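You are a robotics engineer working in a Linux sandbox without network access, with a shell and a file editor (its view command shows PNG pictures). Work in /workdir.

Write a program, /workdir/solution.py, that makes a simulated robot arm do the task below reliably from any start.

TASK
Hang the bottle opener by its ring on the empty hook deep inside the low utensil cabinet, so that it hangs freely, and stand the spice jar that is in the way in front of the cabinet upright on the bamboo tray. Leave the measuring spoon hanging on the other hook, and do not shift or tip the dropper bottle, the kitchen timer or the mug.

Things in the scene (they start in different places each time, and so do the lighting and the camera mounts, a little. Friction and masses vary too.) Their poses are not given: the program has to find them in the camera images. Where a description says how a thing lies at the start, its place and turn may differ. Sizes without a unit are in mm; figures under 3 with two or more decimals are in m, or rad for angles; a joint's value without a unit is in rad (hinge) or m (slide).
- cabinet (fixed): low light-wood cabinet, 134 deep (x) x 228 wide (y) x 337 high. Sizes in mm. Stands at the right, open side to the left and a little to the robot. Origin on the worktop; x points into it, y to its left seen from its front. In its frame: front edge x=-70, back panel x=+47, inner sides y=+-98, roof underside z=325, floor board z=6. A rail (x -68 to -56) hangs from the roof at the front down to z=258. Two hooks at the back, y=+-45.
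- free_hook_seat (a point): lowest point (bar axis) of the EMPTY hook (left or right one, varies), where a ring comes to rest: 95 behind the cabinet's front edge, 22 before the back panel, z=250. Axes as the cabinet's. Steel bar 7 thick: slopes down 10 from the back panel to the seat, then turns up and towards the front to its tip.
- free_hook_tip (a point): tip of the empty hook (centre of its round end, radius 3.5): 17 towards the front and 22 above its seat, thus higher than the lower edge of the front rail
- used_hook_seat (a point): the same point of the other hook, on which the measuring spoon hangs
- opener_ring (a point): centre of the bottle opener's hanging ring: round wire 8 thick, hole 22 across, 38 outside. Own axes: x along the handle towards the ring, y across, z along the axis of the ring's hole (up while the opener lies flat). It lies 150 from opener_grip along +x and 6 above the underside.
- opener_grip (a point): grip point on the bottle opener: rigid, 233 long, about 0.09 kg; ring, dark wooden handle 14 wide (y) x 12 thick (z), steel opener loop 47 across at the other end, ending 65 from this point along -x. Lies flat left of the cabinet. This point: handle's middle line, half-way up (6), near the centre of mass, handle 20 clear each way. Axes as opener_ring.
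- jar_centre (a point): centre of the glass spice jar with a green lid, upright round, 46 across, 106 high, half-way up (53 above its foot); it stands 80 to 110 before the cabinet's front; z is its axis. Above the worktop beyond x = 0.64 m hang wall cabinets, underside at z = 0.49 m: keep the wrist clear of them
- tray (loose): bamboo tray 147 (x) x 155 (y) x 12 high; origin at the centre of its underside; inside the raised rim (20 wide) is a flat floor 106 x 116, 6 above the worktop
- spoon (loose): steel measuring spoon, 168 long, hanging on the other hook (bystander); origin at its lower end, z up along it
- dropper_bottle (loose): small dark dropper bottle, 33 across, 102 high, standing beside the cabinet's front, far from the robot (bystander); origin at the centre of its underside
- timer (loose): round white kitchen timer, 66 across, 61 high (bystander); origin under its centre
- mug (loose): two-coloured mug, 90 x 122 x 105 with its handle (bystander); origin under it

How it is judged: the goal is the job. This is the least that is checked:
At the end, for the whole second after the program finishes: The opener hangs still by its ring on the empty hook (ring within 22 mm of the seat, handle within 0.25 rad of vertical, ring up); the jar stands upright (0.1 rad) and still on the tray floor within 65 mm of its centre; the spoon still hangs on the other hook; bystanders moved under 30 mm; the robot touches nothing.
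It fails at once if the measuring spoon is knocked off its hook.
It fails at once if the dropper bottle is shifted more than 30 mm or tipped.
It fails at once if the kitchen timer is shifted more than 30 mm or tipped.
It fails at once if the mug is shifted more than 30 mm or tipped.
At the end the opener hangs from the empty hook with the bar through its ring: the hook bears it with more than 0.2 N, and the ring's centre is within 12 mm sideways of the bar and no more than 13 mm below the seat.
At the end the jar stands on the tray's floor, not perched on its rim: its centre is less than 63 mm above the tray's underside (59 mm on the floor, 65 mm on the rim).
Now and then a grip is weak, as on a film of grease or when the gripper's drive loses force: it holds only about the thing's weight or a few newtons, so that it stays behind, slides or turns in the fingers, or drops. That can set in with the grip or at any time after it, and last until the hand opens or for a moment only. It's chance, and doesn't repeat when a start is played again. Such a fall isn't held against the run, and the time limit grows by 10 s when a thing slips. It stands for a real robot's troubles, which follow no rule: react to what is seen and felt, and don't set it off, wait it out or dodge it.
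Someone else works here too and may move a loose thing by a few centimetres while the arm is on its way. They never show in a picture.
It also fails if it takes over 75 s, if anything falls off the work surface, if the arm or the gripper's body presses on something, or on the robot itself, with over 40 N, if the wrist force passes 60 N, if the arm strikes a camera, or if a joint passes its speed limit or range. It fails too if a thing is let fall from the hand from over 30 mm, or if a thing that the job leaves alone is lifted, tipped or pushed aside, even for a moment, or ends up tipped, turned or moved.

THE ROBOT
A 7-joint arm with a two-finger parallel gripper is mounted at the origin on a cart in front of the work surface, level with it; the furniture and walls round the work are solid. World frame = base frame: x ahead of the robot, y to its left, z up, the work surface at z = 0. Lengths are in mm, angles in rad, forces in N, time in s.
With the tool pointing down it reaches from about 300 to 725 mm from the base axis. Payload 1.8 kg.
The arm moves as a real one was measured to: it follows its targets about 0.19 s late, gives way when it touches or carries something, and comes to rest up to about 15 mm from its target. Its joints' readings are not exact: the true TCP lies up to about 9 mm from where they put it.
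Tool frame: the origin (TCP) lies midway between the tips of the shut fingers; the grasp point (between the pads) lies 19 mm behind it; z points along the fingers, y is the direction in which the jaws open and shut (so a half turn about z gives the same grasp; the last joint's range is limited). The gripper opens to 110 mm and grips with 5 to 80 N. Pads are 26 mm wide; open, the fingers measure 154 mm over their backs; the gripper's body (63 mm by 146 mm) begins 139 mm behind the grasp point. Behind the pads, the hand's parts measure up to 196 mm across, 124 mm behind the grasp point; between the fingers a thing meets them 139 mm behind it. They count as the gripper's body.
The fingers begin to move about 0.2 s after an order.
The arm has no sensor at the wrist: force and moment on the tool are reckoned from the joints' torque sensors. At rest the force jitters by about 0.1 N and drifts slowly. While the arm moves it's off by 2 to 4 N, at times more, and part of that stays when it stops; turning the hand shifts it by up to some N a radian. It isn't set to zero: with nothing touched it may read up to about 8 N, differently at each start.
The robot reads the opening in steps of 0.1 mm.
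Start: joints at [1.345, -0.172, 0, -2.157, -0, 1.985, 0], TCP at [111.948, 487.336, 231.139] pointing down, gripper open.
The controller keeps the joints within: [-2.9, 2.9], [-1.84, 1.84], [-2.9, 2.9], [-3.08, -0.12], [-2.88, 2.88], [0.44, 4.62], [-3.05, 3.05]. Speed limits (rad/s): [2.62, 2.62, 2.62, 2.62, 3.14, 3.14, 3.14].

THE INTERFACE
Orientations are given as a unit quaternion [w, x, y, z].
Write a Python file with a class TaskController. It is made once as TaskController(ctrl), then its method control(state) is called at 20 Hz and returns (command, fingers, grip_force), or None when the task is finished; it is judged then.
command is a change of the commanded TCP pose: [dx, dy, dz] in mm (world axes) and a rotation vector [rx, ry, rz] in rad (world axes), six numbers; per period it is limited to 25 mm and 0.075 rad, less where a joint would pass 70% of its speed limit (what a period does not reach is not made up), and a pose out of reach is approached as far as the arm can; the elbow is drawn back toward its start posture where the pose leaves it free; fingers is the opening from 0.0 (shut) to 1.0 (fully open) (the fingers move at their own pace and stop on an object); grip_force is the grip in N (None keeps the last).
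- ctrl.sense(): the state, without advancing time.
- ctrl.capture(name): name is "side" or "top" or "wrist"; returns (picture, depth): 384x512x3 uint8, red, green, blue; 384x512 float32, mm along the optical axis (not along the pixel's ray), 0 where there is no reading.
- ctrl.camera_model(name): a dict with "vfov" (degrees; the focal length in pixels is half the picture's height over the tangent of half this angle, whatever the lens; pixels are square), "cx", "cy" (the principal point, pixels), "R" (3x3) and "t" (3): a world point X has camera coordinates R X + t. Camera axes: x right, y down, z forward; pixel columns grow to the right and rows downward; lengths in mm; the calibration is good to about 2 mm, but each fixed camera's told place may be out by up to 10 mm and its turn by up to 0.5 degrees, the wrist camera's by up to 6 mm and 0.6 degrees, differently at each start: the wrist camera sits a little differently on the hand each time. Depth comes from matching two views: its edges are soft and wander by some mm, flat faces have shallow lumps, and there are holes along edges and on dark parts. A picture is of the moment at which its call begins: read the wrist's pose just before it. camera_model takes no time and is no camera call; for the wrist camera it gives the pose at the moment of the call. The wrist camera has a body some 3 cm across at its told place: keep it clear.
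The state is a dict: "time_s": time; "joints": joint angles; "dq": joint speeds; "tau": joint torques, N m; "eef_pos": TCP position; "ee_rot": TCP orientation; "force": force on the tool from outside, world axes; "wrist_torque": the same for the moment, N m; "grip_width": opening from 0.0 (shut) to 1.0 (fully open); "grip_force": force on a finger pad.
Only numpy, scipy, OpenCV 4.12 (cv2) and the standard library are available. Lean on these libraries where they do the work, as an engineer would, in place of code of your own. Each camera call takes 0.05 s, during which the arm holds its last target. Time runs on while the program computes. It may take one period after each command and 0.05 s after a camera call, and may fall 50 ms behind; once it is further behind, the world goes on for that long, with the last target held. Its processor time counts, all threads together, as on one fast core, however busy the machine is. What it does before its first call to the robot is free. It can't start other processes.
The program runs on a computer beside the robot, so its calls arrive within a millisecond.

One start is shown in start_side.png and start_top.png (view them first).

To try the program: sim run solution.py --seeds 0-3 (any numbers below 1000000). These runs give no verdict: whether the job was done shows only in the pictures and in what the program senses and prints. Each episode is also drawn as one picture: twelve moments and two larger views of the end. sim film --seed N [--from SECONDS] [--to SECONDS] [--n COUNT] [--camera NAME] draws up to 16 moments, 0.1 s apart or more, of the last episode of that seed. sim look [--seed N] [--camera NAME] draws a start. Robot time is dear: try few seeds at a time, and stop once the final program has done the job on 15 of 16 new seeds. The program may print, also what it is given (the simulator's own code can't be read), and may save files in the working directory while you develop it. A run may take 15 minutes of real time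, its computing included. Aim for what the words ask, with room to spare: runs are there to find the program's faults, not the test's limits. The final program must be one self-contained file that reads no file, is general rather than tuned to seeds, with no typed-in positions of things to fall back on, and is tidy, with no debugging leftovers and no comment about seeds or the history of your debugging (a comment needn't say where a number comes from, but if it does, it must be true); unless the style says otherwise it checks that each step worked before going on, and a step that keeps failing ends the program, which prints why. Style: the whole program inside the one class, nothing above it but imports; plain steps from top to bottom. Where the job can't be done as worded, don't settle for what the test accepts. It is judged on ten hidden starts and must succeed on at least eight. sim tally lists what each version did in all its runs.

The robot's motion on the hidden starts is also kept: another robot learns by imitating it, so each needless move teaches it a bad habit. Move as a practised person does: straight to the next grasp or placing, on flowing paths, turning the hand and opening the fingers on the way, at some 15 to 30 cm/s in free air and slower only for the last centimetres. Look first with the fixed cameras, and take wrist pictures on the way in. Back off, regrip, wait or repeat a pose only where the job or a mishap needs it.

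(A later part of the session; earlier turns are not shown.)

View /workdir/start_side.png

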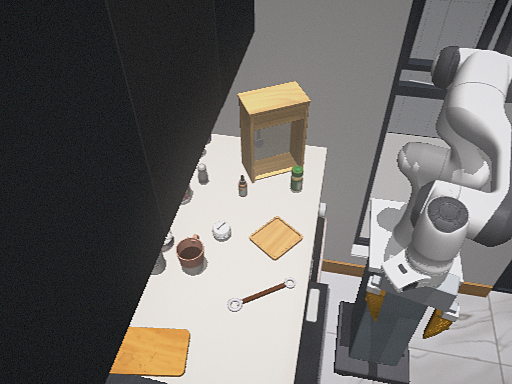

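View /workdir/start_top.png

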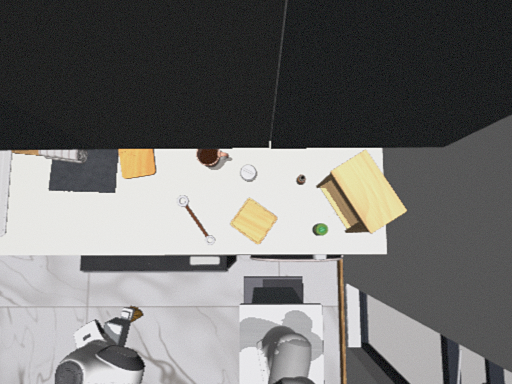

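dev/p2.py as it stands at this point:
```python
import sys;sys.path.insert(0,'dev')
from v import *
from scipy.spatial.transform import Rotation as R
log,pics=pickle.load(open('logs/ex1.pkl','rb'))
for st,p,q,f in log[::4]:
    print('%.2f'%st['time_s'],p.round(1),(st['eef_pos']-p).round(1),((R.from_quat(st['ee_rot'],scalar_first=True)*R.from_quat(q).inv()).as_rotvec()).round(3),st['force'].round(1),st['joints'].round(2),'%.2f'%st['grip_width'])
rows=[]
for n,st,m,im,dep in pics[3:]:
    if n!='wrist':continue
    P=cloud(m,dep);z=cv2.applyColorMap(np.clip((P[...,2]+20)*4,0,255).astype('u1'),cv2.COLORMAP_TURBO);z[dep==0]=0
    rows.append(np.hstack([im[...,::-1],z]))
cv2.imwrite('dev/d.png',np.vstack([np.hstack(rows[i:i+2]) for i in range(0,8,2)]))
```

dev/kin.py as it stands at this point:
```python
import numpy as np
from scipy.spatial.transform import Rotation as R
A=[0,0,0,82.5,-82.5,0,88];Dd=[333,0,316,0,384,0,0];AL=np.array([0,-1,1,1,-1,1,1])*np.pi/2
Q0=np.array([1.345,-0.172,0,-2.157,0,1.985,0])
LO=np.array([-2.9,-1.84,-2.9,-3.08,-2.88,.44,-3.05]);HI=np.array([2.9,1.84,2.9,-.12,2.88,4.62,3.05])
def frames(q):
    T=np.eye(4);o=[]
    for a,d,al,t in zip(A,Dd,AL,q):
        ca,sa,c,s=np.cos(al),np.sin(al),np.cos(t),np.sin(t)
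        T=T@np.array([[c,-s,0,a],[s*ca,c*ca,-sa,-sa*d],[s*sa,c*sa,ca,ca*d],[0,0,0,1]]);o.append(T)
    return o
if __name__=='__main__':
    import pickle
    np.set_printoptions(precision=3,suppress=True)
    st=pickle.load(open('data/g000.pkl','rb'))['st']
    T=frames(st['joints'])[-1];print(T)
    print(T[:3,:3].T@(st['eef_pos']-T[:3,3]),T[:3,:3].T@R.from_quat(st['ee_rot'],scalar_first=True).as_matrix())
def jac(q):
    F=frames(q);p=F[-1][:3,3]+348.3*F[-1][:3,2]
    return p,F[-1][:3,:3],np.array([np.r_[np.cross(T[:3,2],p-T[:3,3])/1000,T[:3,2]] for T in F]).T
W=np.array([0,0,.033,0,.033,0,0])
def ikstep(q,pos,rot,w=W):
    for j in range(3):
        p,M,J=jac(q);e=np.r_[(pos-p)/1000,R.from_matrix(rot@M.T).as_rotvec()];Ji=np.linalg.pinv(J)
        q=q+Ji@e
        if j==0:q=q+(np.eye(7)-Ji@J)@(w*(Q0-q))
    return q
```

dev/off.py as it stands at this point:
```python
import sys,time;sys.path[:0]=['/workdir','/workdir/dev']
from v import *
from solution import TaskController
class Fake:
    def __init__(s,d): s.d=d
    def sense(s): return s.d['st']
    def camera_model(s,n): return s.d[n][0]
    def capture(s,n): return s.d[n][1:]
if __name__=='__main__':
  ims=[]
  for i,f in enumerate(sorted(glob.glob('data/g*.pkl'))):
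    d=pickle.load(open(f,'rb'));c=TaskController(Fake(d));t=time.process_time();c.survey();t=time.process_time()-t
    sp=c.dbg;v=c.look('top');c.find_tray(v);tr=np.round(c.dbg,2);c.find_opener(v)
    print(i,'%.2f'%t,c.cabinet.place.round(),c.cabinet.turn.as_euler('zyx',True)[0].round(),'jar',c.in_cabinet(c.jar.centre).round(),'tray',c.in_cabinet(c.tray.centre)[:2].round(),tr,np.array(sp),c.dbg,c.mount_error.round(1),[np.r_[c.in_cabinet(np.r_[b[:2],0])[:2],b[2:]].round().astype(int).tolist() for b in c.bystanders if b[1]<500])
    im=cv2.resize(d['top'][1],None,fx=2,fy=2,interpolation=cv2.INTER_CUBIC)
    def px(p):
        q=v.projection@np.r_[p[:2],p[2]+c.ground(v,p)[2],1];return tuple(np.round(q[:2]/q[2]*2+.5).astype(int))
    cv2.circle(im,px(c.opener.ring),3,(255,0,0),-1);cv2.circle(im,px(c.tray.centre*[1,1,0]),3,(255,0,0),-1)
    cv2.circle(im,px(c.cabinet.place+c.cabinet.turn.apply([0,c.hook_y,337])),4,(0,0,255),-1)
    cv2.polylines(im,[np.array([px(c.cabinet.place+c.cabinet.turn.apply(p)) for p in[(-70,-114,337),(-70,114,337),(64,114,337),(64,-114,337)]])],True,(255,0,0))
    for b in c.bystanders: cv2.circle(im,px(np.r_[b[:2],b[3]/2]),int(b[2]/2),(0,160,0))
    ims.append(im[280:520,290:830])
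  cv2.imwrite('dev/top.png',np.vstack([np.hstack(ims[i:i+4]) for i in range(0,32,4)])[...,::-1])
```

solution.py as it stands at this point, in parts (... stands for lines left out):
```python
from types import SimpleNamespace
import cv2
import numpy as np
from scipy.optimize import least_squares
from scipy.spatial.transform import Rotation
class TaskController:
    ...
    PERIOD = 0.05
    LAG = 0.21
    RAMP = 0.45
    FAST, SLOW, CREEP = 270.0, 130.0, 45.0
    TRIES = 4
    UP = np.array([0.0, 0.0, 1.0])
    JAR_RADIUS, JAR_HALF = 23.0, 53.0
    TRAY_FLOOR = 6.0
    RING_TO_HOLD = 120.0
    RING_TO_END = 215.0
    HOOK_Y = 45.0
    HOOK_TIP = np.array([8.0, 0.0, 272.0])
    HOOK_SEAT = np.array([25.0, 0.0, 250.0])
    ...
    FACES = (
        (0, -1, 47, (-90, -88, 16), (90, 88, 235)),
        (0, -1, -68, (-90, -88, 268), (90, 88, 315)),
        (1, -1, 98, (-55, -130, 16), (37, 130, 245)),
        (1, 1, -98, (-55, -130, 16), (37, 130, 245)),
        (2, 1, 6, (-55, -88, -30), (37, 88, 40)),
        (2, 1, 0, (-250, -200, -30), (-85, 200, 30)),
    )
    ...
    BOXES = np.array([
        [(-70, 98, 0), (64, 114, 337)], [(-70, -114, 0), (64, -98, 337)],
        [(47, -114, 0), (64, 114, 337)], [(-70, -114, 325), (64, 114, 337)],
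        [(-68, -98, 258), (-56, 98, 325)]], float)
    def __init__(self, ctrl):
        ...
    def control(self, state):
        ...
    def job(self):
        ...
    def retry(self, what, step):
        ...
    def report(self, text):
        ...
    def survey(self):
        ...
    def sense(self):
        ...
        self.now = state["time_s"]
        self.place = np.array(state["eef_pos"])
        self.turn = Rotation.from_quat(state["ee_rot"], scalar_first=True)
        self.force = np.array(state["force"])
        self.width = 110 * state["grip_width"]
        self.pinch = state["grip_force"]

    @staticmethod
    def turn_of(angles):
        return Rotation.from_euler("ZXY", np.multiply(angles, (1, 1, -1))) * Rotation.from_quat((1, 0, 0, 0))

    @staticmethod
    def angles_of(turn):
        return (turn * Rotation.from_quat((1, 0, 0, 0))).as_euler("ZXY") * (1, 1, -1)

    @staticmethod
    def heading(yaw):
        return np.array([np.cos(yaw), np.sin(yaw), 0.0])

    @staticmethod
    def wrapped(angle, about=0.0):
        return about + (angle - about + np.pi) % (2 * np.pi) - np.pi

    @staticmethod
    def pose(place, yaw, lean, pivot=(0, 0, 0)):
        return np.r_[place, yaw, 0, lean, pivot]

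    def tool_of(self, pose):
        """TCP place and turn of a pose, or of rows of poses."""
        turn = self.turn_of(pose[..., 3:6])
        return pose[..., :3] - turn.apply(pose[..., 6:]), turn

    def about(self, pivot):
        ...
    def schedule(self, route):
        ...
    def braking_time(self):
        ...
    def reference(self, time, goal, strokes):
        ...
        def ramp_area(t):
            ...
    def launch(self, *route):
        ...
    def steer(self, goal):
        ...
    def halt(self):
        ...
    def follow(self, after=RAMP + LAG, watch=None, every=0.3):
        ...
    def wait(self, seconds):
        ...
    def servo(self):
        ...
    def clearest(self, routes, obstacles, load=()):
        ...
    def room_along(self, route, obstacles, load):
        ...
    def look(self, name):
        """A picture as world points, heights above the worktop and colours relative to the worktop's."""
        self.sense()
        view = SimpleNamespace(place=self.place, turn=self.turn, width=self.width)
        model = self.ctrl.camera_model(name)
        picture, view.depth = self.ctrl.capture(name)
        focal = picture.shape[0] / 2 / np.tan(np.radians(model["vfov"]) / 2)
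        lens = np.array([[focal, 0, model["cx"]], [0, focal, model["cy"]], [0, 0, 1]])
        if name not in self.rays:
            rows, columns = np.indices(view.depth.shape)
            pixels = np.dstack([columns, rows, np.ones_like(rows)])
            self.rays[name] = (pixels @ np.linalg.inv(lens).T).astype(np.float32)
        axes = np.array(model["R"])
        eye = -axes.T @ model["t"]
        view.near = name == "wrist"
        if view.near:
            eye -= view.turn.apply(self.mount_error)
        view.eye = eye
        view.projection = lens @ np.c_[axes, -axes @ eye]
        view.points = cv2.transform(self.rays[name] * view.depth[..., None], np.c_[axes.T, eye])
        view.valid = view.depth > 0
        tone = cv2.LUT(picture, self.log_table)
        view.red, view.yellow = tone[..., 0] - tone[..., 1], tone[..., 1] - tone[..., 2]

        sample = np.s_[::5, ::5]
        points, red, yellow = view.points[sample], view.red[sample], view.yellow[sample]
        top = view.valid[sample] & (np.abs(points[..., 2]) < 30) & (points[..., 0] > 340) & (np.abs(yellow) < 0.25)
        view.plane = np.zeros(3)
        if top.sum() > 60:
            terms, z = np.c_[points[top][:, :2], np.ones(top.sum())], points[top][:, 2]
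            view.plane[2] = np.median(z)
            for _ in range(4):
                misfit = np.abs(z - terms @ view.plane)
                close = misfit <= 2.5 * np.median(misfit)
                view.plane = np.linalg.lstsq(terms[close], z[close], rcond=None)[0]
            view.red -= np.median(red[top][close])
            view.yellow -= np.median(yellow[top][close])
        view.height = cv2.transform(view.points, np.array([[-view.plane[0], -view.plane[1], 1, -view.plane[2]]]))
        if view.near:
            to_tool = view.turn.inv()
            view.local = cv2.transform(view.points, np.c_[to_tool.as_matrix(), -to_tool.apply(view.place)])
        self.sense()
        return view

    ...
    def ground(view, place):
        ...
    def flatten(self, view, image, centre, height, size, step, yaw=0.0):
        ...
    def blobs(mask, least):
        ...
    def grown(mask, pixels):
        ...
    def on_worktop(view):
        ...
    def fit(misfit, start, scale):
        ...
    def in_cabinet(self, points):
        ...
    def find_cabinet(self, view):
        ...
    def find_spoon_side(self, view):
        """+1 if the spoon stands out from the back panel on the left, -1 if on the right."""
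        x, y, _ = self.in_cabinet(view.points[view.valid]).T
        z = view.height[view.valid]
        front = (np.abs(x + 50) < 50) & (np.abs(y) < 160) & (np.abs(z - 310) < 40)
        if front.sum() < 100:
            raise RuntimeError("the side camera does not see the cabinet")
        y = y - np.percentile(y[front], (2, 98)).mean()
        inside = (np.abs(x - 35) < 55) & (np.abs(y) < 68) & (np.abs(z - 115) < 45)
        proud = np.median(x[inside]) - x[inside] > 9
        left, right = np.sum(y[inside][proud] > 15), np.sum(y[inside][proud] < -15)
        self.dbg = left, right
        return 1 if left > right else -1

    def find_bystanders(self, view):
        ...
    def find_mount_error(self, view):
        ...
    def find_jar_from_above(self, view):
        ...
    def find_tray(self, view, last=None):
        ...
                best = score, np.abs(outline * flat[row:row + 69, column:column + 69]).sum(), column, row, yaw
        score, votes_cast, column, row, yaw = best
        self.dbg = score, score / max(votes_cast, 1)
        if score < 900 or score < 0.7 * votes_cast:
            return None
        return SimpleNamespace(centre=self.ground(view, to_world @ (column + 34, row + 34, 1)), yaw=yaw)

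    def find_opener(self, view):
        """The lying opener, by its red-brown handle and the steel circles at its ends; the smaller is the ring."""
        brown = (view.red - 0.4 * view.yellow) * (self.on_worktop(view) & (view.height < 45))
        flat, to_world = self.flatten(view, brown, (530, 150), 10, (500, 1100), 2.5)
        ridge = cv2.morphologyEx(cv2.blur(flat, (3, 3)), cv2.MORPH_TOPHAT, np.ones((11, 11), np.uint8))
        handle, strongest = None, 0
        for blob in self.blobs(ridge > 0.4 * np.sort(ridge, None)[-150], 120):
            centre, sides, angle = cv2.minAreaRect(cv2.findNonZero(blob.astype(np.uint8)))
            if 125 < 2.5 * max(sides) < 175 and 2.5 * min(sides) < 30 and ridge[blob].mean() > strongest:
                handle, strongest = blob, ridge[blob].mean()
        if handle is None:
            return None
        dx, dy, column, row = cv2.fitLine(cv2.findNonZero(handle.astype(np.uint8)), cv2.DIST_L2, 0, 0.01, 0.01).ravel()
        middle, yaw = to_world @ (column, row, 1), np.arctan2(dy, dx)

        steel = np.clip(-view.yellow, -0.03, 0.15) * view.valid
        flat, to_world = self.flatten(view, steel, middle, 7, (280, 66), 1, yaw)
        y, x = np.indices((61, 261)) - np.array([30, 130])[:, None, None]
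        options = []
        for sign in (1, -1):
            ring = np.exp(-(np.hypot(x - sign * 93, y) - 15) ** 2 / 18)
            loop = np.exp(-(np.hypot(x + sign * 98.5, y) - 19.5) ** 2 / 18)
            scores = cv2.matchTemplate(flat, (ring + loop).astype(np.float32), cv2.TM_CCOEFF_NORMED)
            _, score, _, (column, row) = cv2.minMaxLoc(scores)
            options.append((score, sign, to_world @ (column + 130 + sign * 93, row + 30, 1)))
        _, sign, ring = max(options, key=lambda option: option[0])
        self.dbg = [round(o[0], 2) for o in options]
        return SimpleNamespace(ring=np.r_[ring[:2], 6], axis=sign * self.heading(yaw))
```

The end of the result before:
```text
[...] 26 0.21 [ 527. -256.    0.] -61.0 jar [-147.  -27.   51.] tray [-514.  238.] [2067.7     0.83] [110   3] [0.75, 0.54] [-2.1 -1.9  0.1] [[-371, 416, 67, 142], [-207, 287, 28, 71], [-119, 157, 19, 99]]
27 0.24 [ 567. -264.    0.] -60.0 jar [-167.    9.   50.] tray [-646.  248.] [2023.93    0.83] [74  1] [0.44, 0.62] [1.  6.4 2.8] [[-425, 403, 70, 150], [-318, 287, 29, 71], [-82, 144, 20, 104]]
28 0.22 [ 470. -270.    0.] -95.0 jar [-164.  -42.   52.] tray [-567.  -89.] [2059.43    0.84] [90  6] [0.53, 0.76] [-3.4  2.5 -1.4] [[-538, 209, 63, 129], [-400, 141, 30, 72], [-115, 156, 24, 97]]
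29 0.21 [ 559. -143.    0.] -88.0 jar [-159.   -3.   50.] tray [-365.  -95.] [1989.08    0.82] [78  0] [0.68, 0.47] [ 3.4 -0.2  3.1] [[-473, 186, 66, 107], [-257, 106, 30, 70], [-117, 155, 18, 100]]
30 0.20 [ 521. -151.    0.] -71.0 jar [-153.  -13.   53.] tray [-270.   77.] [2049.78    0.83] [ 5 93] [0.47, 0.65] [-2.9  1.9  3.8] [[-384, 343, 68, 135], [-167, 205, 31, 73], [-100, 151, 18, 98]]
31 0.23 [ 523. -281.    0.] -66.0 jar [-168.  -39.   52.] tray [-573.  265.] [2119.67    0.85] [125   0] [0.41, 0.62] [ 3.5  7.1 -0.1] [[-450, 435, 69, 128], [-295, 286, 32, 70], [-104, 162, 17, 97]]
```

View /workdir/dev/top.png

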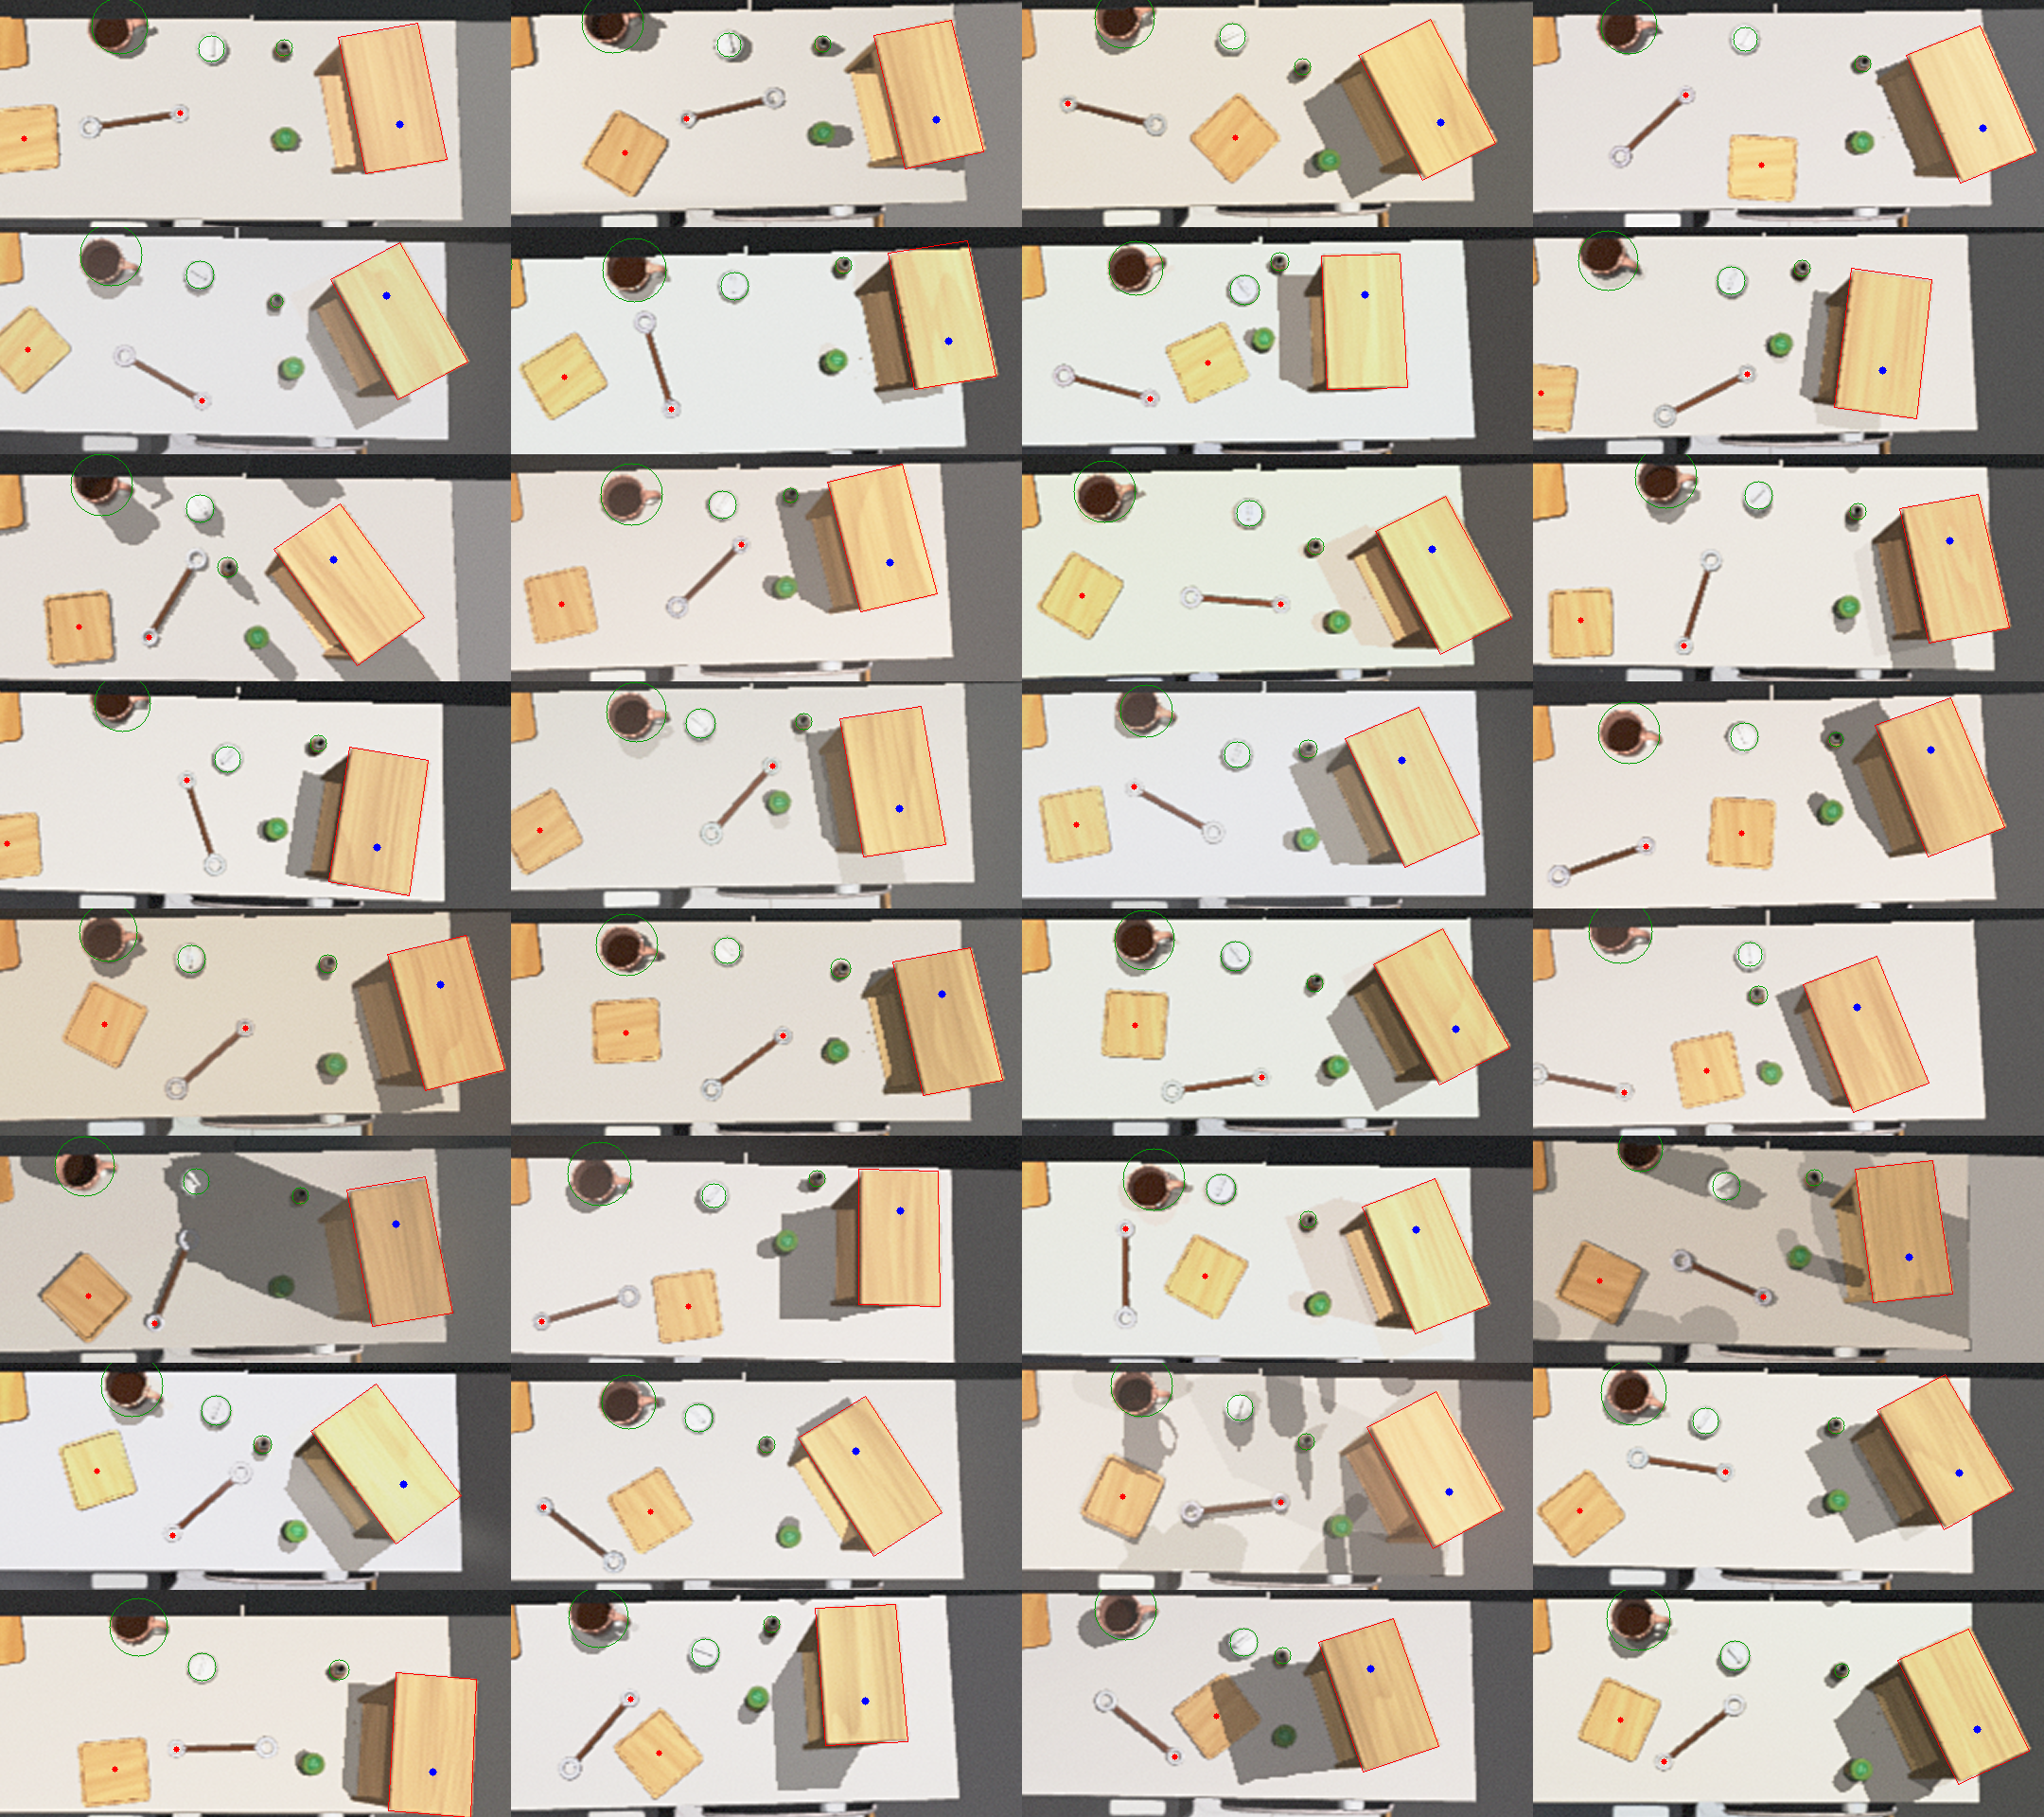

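```bash
cd /workdir; cat > dev/patch1.py <<'E'
s=open('solution.py').read()
steps='''def move_jar(self):
        return (yield from self.grasp_jar()) or (yield from self.carry_jar()) or (yield from self.leave_jar())

    def move_opener(self):
        return ((yield from self.grasp_opener()) or (yield from self.bring_opener())
                or (yield from self.thread_ring()) or (yield from self.leave_opener()))

    # ------------------------------------------------------------------ the jar

    def grasp_jar(self):
        """Takes the jar from above, the hand leaning away from the cabinet."""
        def route(yaw, lean):
            grasp = self.pose(self.jar.centre + 20 * self.jar.axis, yaw, lean, (0, 0, -25))
            return (self.backed(grasp, 105), self.FAST), (grasp, self.SLOW)

        def track():
            jar = self.find_jar(self.look("wrist"), self.jar)
            if jar is None:
                return None
            shift, self.jar = jar.centre - self.jar.centre, jar
            self.steer(self.moved(self.goal, shift))
            return np.linalg.norm(shift) > 12 and self.place[2] < 175 and "the jar has moved"

        outward = self.wrapped(self.angles_of(self.cabinet.turn)[0] + np.pi, 1.5)
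        self.opening = 84
        hover, grasp = yield from self.clearest(
            (route(outward + turn, lean) for lean in (-0.2, -0.35) for turn in (0, 0.25, 0.5, -0.25)), self.bystanders)
        descent = grasp[0] - hover[0]
        self.launch(hover)
        yield from self.follow(-1.0)
        trouble = yield from self.follow(0, track)
        if trouble:
            return trouble
        self.launch((self.goal + descent, self.SLOW))
        trouble = (yield from self.follow(0, track)) or (yield from self.follow(self.RAMP))
        if trouble:
            return trouble
        yield from self.close(40)
        return None if 38 < self.width < 52 else f"missed the jar (fingers at {self.width:.0f} mm)"

    def carry_jar(self):
        """Carries the jar low to the middle of the tray, already turning the hand for the opener."""
        def track():
            view = self.look("wrist")
            jar = self.find_jar(view, self.from_hand(held))
            if jar is not None:
                self.jar, now_held = jar, self.to_hand(jar, view)
                self.report(f"DBG held {now_held.centre.round(1)} {now_held.axis.round(2)}")
            tray = self.find_tray(view, self.tray)
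            if tray is not None and over_tray:
                self.steer(self.moved(self.goal, tray.centre - self.tray.centre))
                self.tray = tray

        def route(share):
            yaw = self.goal[3] + share * turn
            return [(self.pose(self.tray.centre + 34 * self.UP, yaw, self.goal[5], foot), self.FAST)]

        over_tray = False
        view = self.look("wrist")
        self.jar = self.find_jar(view, self.jar) or self.jar
        held = self.to_hand(self.jar, view)
        foot = held.centre - self.JAR_HALF * held.axis
        self.launch((self.moved(self.about(foot), 34 * self.UP), self.SLOW))
        time_to_turn = np.linalg.norm(self.tray.centre - self.jar.centre) / self.FAST
        turn = np.clip(self.opener_yaw() - self.goal[3], -1.25 * time_to_turn, 1.25 * time_to_turn)
        yield from self.follow(0.25)
        track()
        self.launch(*(yield from self.clearest((route(share) for share in (1, 0.5, 0)), self.bystanders)))
        over_tray = True
        yield from self.follow(0.2, track)
        track()
        self.launch((self.moved(self.goal, (self.TRAY_FLOOR - 35) * self.UP), 70))
        yield from self.follow()

    def leave_jar(self):
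        yield from self.release(76)
        self.launch((self.backed(self.goal, 95), self.FAST))
        yield from self.follow(0)
        jar = self.find_jar(self.look("wrist"), self.from_tray())
        self.report(f"DBG placed {jar and jar.centre - self.tray.centre}")

    def from_tray(self):
        return SimpleNamespace(centre=self.tray.centre + 59 * self.UP, axis=self.UP)

    # ------------------------------------------------------------------ the opener

    def opener_yaw(self):
        """Yaw that has the ring on the camera's side, as nearly as the last joint's range allows."""
        hold = self.opener.centre - self.RING_TO_HOLD * self.opener.axis
        bearing = np.arctan2(hold[1], hold[0])
        yaw = self.wrapped(np.arctan2(self.opener.axis[1], self.opener.axis[0]), bearing - 0.05)
        return np.clip(yaw, bearing - 2.92, bearing + 2.85)

    def opener_grasp(self, lean):
        """Pose on the handle with the fingertips' lower corners just on the worktop."""
        hold = self.opener.centre - self.RING_TO_HOLD * self.opener.axis
        return self.pose(hold + (13 * np.sin(-lean) - 5.5) * self.UP, self.opener_yaw(), lean)

    def obstacles(self):
        return self.bystanders + [(*self.tray.centre[:2], 30, 115)]

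    def grasp_opener(self):
        """Takes the handle with the hand leaning towards the ring, so that it stays high at the hook."""
        def route(lean):
            grasp = self.opener_grasp(lean)
            return (self.moved(grasp, 135 * self.UP), self.FAST), (grasp, self.SLOW)

        def track():
            opener = self.find_opener(self.look("wrist"), self.opener)
            if opener is None:
                return None
            before, self.opener = self.opener_grasp(lean), opener
            change = self.opener_grasp(lean) - before
            self.report(f"DBG opener change {change[:4].round(2)} {self.dbg}")
            if abs(change[3]) > 1 or (np.linalg.norm(change[:2]) > 14 and self.place[2] < 70):
                return "the opener lies otherwise"
            self.steer(self.goal + change)

        self.opening = 50
        hover, grasp = yield from self.clearest((route(lean) for lean in (-0.28, -0.18, -0.08)), self.obstacles())
        lean = grasp[0][5]
        self.launch(hover)
        yield from self.follow(-0.6)
        trouble = yield from self.follow(0, track)
        if trouble:
            return trouble
        self.launch((self.moved(self.opener_grasp(lean), 14 * self.UP), 170))
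        trouble = yield from self.follow(0.1, track)
        if trouble:
            return trouble
        self.launch((self.opener_grasp(lean), self.CREEP))
        yield from self.follow(self.RAMP + 0.1)
        yield from self.close(70)
        return None if 10 < self.width < 18 else f"missed the opener (fingers at {self.width:.0f} mm)"

    def ring_pose(self, place, tilt, swing=0.0):
        """Pose with the ring at a place in the cabinet's frame, taken from the empty hook's line,
        and the handle tilted from upright, ring first; `swing` turns it about the vertical."""
        along = self.held.axis
        normal = np.cross(along, (0, 1, 0))
        normal /= np.linalg.norm(normal)
        in_hand = Rotation.from_matrix(np.c_[normal, np.cross(along, normal), along])
        turn = self.cabinet.turn * Rotation.from_euler("ZY", (swing, tilt)) * in_hand.inv() 
        turn = turn if turn.apply(self.UP) @ self.cabinet.turn.apply((1, 0, -1)) > 0 else None
        place = self.cabinet.place + self.cabinet.turn.apply(np.add(place, (0, self.hook_y, 0)))
        return np.r_[place, self.angles_of(turn), self.held.centre]

    def track_opener(self):
        view = self.look("wrist")
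        held = self.find_held_opener(view)
        if held is not None:
            self.report(f"DBG ring {held.centre.round(1)} {held.axis.round(3)} {held.ring_seen}")
        if self.in_cabinet(view.eye)[0] > -520 and abs(self.wrapped(self.angles_of(view.turn)[0] + 1.4)) < 0.7:
            cabinet = self.fit_cabinet(view)
            if cabinet is not None:
                self.cabinet = cabinet
                self.report(f"DBG tip {(cabinet.place + cabinet.turn.apply(self.HOOK_TIP + (0, self.hook_y, 0))).round(1)}")

    def bring_opener(self):
        view = self.look("wrist")
        self.held = self.find_held_opener(view, self.to_hand(self.opener, view)) or self.to_hand(self.opener, view)
        self.launch((self.moved(self.goal, 130 * self.UP), self.FAST), (self.ring_pose((-170, 0, 235), 0.8), self.FAST))
        yield from self.follow(watch=self.track_opener)
        self.launch((self.ring_pose((-110, 0, 226), 0.55), self.SLOW))
        yield from self.follow(2, watch=self.track_opener)
        raise RuntimeError("dev stop")

    # ------------------------------------------------------------------ the hand

    def close(self, force):
        """Shuts the fingers and waits until they have stopped."""
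        self.opening, self.grip, self.trimming = 0, force, False
        yield from self.wait(0.3)
        for _ in range(20):
            width = self.width
            yield
            if abs(self.width - width) < 0.3:
                break
        self.trimming = True

    def release(self, opening):
        """Opens the fingers and waits until they are off."""
        self.opening, self.trimming = opening, False
        for _ in range(20):
            if self.width > opening - 6:
                break
            yield
        self.trimming = True

    @staticmethod
    def to_hand(thing, view):
        to_tool = view.turn.inv()
        return SimpleNamespace(centre=to_tool.apply(thing.centre - view.place), axis=to_tool.apply(thing.axis))

    def from_hand(self, thing):
        return SimpleNamespace(centre=self.place + self.turn.apply(thing.centre), axis=self.turn.apply(thing.axis))'''
s=s.replace('#STEPS#',steps)
s=s.replace('''    def tool_of(self''','''    @staticmethod
    def moved(pose, shift):
        return np.r_[pose[:3] + shift, pose[3:]]

    def backed(self, pose, distance):
        """The pose drawn back along the fingers."""
        return self.moved(pose, -distance * self.turn_of(pose[3:6]).apply(self.UP))

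    def tool_of(self''')
s=s.replace('''        turn = turn if turn.apply(self.UP) @ self.cabinet.turn.apply((1, 0, -1)) > 0 else None\n''','').replace('in_hand.inv() \n','in_hand.inv()\n')
s=s.replace('''        proud = np.median(x[inside]) - x[inside] > 9
''','''        yellow = view.yellow[view.valid][inside]
        proud = (x[inside] < np.median(x[inside]) - 8) & (yellow < np.median(yellow) - 0.02)
''')
s=s.replace('''        view.red, view.yellow = tone''','''        view.light = tone[..., 1]
        view.red, view.yellow = tone''')
s=s[:s.index('    def find_opener(')]+'''    def find_opener(self, view, last=None):
        """The lying opener, by its red-brown handle and the steel circles at its ends; the smaller is the ring."""
        low = (view.height > -20) & (view.height < 45) & ~self.hand_in(view)
        centre, size = ((530, 150), (500, 1100)) if last is None else (last.centre - 95 * last.axis, (330, 330))
        flat, to_world = self.flatten(view, (view.red - 0.4 * view.yellow) * low, centre, 10, size, 2.5)
        ridge = cv2.morphologyEx(cv2.blur(flat, (3, 3)), cv2.MORPH_TOPHAT, np.ones((11, 11), np.uint8))
        handle, strongest = None, 0.07
        for blob in self.blobs(ridge > 0.4 * np.sort(ridge, None)[-100], 60):
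            width, length = np.sort(cv2.minAreaRect(cv2.findNonZero(blob.astype(np.uint8)))[1]) * 2.5
            if (60 if view.near else 125) < length < 175 and width < 30 and ridge[blob].mean() > strongest:
                handle, strongest = blob, ridge[blob].mean()
        if handle is None:
            return None
        dx, dy, column, row = cv2.fitLine(cv2.findNonZero(handle.astype(np.uint8)), cv2.DIST_L2, 0, 0.01, 0.01).ravel()
        middle, yaw = to_world @ (column, row, 1), np.arctan2(dy, dx)

        if view.near:
            steel, play = np.clip(view.height / 7, 0, 1) * (low & view.valid), 50
        else:
            dark = cv2.morphologyEx(view.light, cv2.MORPH_BLACKHAT, np.ones((5, 5), np.uint8))
            steel, play = np.clip(-view.yellow / 0.1, 0, 1) + np.clip(dark / 0.4, 0, 0.5), 10
        flat, to_world = self.flatten(view, steel, middle, 7, (260 + 2 * play, 66), 1, yaw)
        y, x = np.mgrid[-30:31, -130:131]
        options = []
        for sign in (1, -1):
            off = np.minimum(np.abs(np.hypot(x - sign * 93, y) - 15), np.abs(np.hypot(x + sign * 98.5, y) - 19.5)) / 4.5
            circles = (1 - off ** 2) * np.exp(-off ** 2 / 2) * (np.hypot(np.maximum(np.abs(x) - 78, 0), y) > 10)
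            _, score, _, (column, row) = cv2.minMaxLoc(cv2.matchTemplate(flat, circles.astype(np.float32), cv2.TM_CCORR))
            axis = sign * self.heading(yaw)
            score *= 1.1 if last is not None and axis @ last.axis > 0 else 1
            options.append((score, axis, to_world @ (column + 130 + sign * 93, row + 30, 1)))
        score, axis, ring = max(options, key=lambda option: option[0])
        self.dbg = [round(o[0]) for o in options]
        if view.near and score < 120:
            return None
        return SimpleNamespace(centre=self.ground(view, ring) + 6 * self.UP, axis=axis)

    def hand_in(self, view):
        """Pixels that show the fingers or the hand."""
        if not view.near:
            return ~self.on_worktop(view)
        x, y, z = cv2.split(view.local)
        fingers = (np.abs(x) < 18) & (np.abs(y) > view.width / 2 - 1.5) & (z < 1) & (np.abs(y) < view.width / 2 + 8 - z / 2)
        return self.grown(view.valid & (fingers | (view.depth < 110)), 4)

    @staticmethod
    def firm(view, step=10):
        """Pixels whose depth is not smeared across an edge."""
        kernel = np.ones((3, 3), np.uint8)
        nearest = cv2.erode(np.where(view.valid, view.depth, np.float32(1e4)), kernel)
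        return view.valid & (cv2.dilate(view.depth, kernel) - nearest < step)

    def find_jar(self, view, last):
        """Fits the jar's cylinder to the wrist picture; its axis points to the lid."""
        def misfit(values):
            tilted = Rotation.from_rotvec(values[3:] @ across / 50).apply(axis)
            offset = points - values[:3]
            along = offset @ tilted
            radial = np.linalg.norm(offset - np.outer(along, tilted), axis=1) - self.JAR_RADIUS
            return np.r_[np.maximum(radial, np.abs(along) - self.JAR_HALF), 0.2 * values[3:]]

        distance = cv2.transform(cv2.subtract(view.points, (*map(float, last.centre), 0)) ** 2, np.ones((1, 3)))
        solid = (distance < 125 ** 2) & (view.height > 15) & self.firm(view, 6) & ~self.hand_in(view)
        green = solid & (view.red < -0.25)
        if green.sum() < 150:
            return None
        middle = np.median(view.points[green], 0)
        points = view.points[solid]
        points = points[np.linalg.norm((points - middle)[:, :2], axis=1) < 40]
        points = points[::len(points) // 400 + 1].astype(float)
        lid = view.points[green]
        lid = lid[lid[:, 2] > np.percentile(lid[:, 2], 90) - 6]
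        axis, centre = self.UP, lid.mean(0) - self.JAR_HALF * self.UP
        across = np.eye(3)[:2]
        result = self.fit(misfit, np.r_[centre, 0, 0], 1.5)
        self.dbg = len(points), np.mean(np.abs(result.fun) < 2.5)
        if np.mean(np.abs(result.fun) < 2.5) < 0.6:
            return None
        return SimpleNamespace(centre=result.x[:3], axis=Rotation.from_rotvec(result.x[3:] @ across / 50).apply(axis))

    def find_held_opener(self, view, last=None):
        """The ring's centre and the handle's direction in the tool frame."""
        last = last or self.held
        near = self.firm(view, 6) & (np.abs(view.local[..., 1]) < 26) & (view.local[..., 0] > 17) & (view.depth < 260)
        points = view.local[near].astype(float)
        brown = (view.red - 0.4 * view.yellow)[near]
        handle = points[(np.abs(points[:, 1]) < 4) & (brown > 0.15) & (np.linalg.norm(points, axis=1) < 95)]
        if len(handle) < 80:
            return None
        line = cv2.fitLine(handle[:, ::2].astype(np.float32), cv2.DIST_HUBER, 0, 0.01, 0.01).ravel().astype(float)
        axis = np.array([line[0], 0, line[1]]) * np.sign(line[0])
        normal = np.cross(axis, (0, 1, 0))
        origin = np.array([line[2], 0, line[3]]) + 6 * normal
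        along, across, depth = ((points - origin) @ np.c_[axis, (0, 1, 0), normal]).T
        wire = (np.abs(depth + 2) < 5) & (np.abs(across) > 9) & (np.abs(across) < 22) & (along > 0)
        centre = origin + ((last.centre - origin) @ axis) * axis + (0, last.centre[1], 0)
        seen = False
        if wire.sum() > 100:
            start = np.median(along[wire])
            wire = (np.abs(depth + 2) < 5) & (np.hypot(along - start, across) < 26) & ((np.abs(across) > 8) | (along > start))
            result = self.fit(lambda c: np.hypot(along[wire] - c[0], across[wire] - c[1]) - 15, (start, 0), 3)
            seen = np.mean(np.abs(result.fun) < 4.5) > 0.8
            if seen:
                centre = origin + result.x[0] * axis + (0, result.x[1], 0)
        return SimpleNamespace(centre=centre, axis=axis, ring_seen=seen)

    def fit_cabinet(self, view):
        """Refines the cabinet's pose by fitting its inner faces, its rail and the worktop to the wrist picture."""
        grid = cv2.blur(view.points, (3, 3))[2::5, 2::5]
        usable = ~self.grown(~self.firm(view, 14), 1) & ~self.hand_in(view)
        normals = np.cross(grid[2:, 1:-1] - grid[:-2, 1:-1], grid[1:-1, 2:] - grid[1:-1, :-2])
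        usable = usable[2::5, 2::5][1:-1, 1:-1]
        points, normals = grid[1:-1, 1:-1][usable].astype(float), normals[usable]
        normals /= np.linalg.norm(normals, axis=1, keepdims=True) + 1e-9
        place, turn = self.cabinet.place, self.cabinet.turn
        for gate in (28, 14, 6, 3, 2.5):
            local, facing = (points - place) @ turn.as_matrix(), normals @ turn.as_matrix()
            terms, gaps, counts = [], [], []
            for axis, side, level, low, high in self.FACES:
                on = (side * facing[:, axis] > 0.85) & (np.abs(local[:, axis] - level) < gate)
                face = local[on]
                face = face[np.all((face > low) & (face < high), axis=1)]
                weight, unit = 1 / np.sqrt(len(face) + 150), np.eye(3)[axis]
                terms.append(weight * np.c_[np.tile(unit, (len(face), 1)), np.cross(face, unit)])
                gaps.append(weight * (face[:, axis] - level))
                counts.append(len(face))
            self.dbg = counts
            if min(counts[0] + counts[1], counts[2] + counts[3], counts[4] + counts[5]) < 60:
                return None
            step = np.linalg.lstsq(np.vstack(terms), np.concatenate(gaps), rcond=None)[0]
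            place, turn = place + turn.apply(step[:3]), turn * Rotation.from_rotvec(step[3:])
        self.dbg = counts, [round(float(g.mean() * np.sqrt(n + 150)), 1) if n else 0 for g, n in zip(gaps, counts)]
        return SimpleNamespace(place=place, turn=turn)
'''
open('solution.py','w').write(s)
E
python3 dev/patch1.py; sed -i 's/c.opener.ring/c.opener.centre/' dev/off.py; sed -i "s/^    print(i,.*/    print(i,'%.2f'%t,tr,np.array(sp),c.dbg,c.opener.axis.round(2))/" dev/off.py; OMP_NUM_THREADS=1 python3 dev/off.py
cat > dev/p10.py <<'E'
import sys;sys.path.insert(0,'dev')
from off import *
log,pics=pickle.load(open('logs/ex1.pkl','rb'))
d=pickle.load(open('data/g000.pkl','rb'));fk=Fake(d);c=TaskController(fk);c.survey()
print(c.jar,c.opener,c.tray)
def T(f,*a):
    t=time.process_time();r=f(*a);print('   ',f.__name__,'%.0f ms'%(1000*(time.process_time()-t)),r if f.__name__!='look' else '',c.dbg);return r
for n,st,m,im,dep in pics[3:]:
    if n!='wrist':continue
    fk.d={'st':st,'wrist':(m,im,dep)};print(st['eef_pos']);v=T(c.look,'wrist')
    T(c.find_jar,v,c.jar);T(c.find_opener,v,c.opener);T(c.find_tray,v,c.tray);r=T(c.fit_cabinet,v)
    if r: print(r.place+r.turn.apply([8,-45,272]),r.turn.as_euler('ZYX',True))
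E
OMP_NUM_THREADS=1 python3 dev/p10.py
```

```text
0 0.15 [2141.87    0.84] [79  0] [402, 204] [ 0.16 -0.99  0.  ]
1 0.15 [2093.63    0.85] [59  0] [263, 466] [-0.2   0.98 -0.  ]
2 0.14 [2059.22    0.84] [71  0] [445, 227] [0.25 0.97 0.  ]
3 0.11 [1951.43    0.81] [70  0] [565, 307] [ 0.68 -0.73  0.  ]
4 0.15 [2055.19    0.84] [ 0 67] [193, 346] [-0.48 -0.88 -0.  ]
5 0.18 [2105.11    0.85] [62  0] [290, 530] [-0.96 -0.27 -0.  ]
6 0.16 [2126.99    0.86] [ 0 94] [318, 607] [-0.28 -0.96 -0.  ]
7 0.16 [2005.34    0.81] [37  1] [402, 225] [ 0.44 -0.9   0.  ]
8 0.16 [2103.79    0.82] [ 1 47] [250, 379] [-0.86  0.5  -0.  ]
9 0.14 [2070.83    0.84] [86  0] [598, 327] [ 0.68 -0.73  0.  ]
10 0.14 [2091.41    0.85] [ 4 80] [309, 562] [-0.11 -0.99 -0.  ]
11 0.16 [1993.95    0.81] [ 0 74] [230, 390] [-0.96  0.29 -0.  ]
12 0.16 [2040.21    0.83] [32  4] [265, 140] [0.94 0.33 0.  ]
13 0.15 [2043.01    0.83] [80  0] [155, 92] [ 0.73 -0.68  0.  ]
14 0.16 [2085.71    0.84] [ 0 63] [103, 50] [0.49 0.87 0.  ]
15 0.17 [2108.43    0.83] [ 0 76] [543, 312] [ 0.31 -0.95  0.  ]
16 0.16 [2004.32    0.81] [ 0 82] [642, 343] [ 0.65 -0.76  0.  ]
17 0.16 [2126.81    0.84] [ 0 80] [485, 305] [ 0.59 -0.81  0.  ]
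18 0.15 [2129.56    0.84] [44  1] [244, 130] [ 0.15 -0.99  0.  ]
19 0.15 [2047.83    0.82] [0 7] [165, 261] [-0.21 -0.98 -0.  ]
20 0.15 [1957.78    0.81] [ 0 64] [283, 525] [-0.92  0.4  -0.  ]
21 0.16 [2033.05    0.81] [ 0 58] [287, 558] [-0.3   0.95 -0.  ]
22 0.15 [2080.11    0.84] [ 0 65] [391, 254] [1.   0.03 0.  ]
23 0.16 [2083.96    0.84] [91  0] [357, 705] [-0.38 -0.92 -0.  ]
24 0.15 [2108.06    0.85] [40  1] [87, 162] [-0.66  0.75 -0.  ]
25 0.17 [2056.79    0.83] [ 4 65] [494, 257] [0.61 0.79 0.  ]
26 0.17 [2067.7     0.83] [66  0] [402, 274] [ 0.14 -0.99  0.  ]
27 0.20 [2023.93    0.83] [45  0] [227, 393] [-0.13 -0.99 -0.  ]
28 0.15 [2059.43    0.84] [83  0] [247, 425] [-0.03  1.   -0.  ]
29 0.15 [1989.08    0.82] [76  0] [414, 184] [ 0.76 -0.65  0.  ]
30 0.15 [2049.78    0.83] [ 0 52] [189, 371] [-0.6 -0.8 -0. ]
31 0.16 [2119.67    0.85] [66  0] [225, 357] [-0.63  0.78 -0.  ]
namespace(centre=array([506.636, -37.199,  51.143], dtype=float32), axis=array([0., 0., 1.])) namespace(centre=array([566.074, 170.512,  11.439]), axis=array([ 0.157, -0.988,  0.   ])) namespace(centre=array([513.   , 501.   ,   5.831]), yaw=np.float64(0.0))
[350.14  191.804 212.875]
    look 8 ms  (np.int64(79), np.int64(0))
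    find_jar 9 ms None (np.int64(79), np.int64(0))
    find_opener 18 ms namespace(centre=array([571.1  , 169.837,  14.915]), axis=array([ 0.165, -0.986,  0.   ])) [827, 349]
    find_tray 11 ms None (238.8482208251953, np.float32(1.0000001))
    fit_cabinet 8 ms None [0, 0, 0, 0, 0, 268]
[483.657  -2.331 200.43 ]
    look 8 ms  [0, 0, 0, 0, 0, 268]
    find_jar 27 ms namespace(centre=array([510.574, -49.583,  59.452]), axis=array([0.004, 0.029, 1.   ])) (355, np.float64(0.9915966386554622))
    find_opener 4 ms None (355, np.float64(0.9915966386554622))
    find_tray 17 ms None (0.0, 0.0)
    fit_cabinet 8 ms None [63, 0, 0, 12, 166, 732]
[492.914 -23.298 151.642]
    look 9 ms  [63, 0, 0, 12, 166, 732]
    find_jar 25 ms namespace(centre=array([508.81 , -47.125,  58.878]), axis=array([-0.007,  0.029,  1.   ])) (394, np.float64(1.0))
    find_opener 5 ms None (394, np.float64(1.0))
    find_tray 15 ms None (0.0, 0.0)
    fit_cabinet 7 ms None [34, 0, 0, 35, 202, 1002]
[522.718 266.838 158.587]
    look 9 ms  [34, 0, 0, 35, 202, 1002]
    find_jar 8 ms None [34, 0, 0, 35, 202, 1002]
    find_opener 18 ms namespace(centre=array([572.938, 171.178,  13.853]), axis=array([ 0.185, -0.983,  0.   ])) [608, 360]
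    find_tray 10 ms namespace(centre=array([513.   , 494.   ,   4.347]), yaw=np.float64(0.09999999999999987)) (943.74169921875, np.float32(0.99632716))
    fit_cabinet 8 ms None [0, 0, 0, 0, 0, 0]
[518.867 265.549  57.887]
    look 9 ms  [0, 0, 0, 0, 0, 0]
    find_jar 8 ms None [0, 0, 0, 0, 0, 0]
    find_opener 18 ms namespace(centre=array([569.208, 173.454,  13.196]), axis=array([ 0.171, -0.985,  0.   ])) [672, 351]
    find_tray 11 ms None (169.82862854003906, np.float32(0.9722008))
    fit_cabinet 8 ms None [0, 0, 0, 0, 0, 0]
[506.874 104.434 194.07 ]
    look 8 ms  [0, 0, 0, 0, 0, 0]
    find_jar 24 ms namespace(centre=array([518.61 , -40.141,  61.428]), axis=array([-0.027,  0.006,  1.   ])) (320, np.float64(1.0))
    find_opener 7 ms None (320, np.float64(1.0))
    find_tray 13 ms None (0.0, 0.0)
    fit_cabinet 6 ms None [119, 0, 36, 13, 158, 721]
[500.25  -3.34 171.68]
    look 5 ms  [119, 0, 36, 13, 158, 721]
    find_jar 21 ms namespace(centre=array([517.416, -32.827,  58.239]), axis=array([-0.003, -0.015,  1.   ])) (374, np.float64(1.0))
    find_opener 9 ms None (374, np.float64(1.0))
    find_tray 15 ms None (0.0, 0.0)
    fit_cabinet 7 ms None [303, 263, 113, 0, 0, 12]
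[514.729 -65.319 193.743]
    look 7 ms  [303, 263, 113, 0, 0, 12]
    find_jar 28 ms namespace(centre=array([513.387, -41.337,  60.683]), axis=array([-0.011,  0.014,  1.   ])) (223, np.float64(1.0))
    find_opener 5 ms None (223, np.float64(1.0))
    find_tray 18 ms None (0.0, 0.0)
    fit_cabinet 19 ms namespace(place=array([ 571.599, -195.932,   10.439]), turn=Rotation.from_matrix(array([[ 0.185,  0.982, -0.024],
                            [-0.983,  0.185,  0.007],
                            [ 0.011,  0.022,  1.   ]]))) ([281, 670, 182, 40, 179, 120], [-0.1, 0.0, -0.1, 0.4, 0.1, -0.1])
[ 522.38  -210.298  281.444] [-79.33   -0.633   1.272]
```

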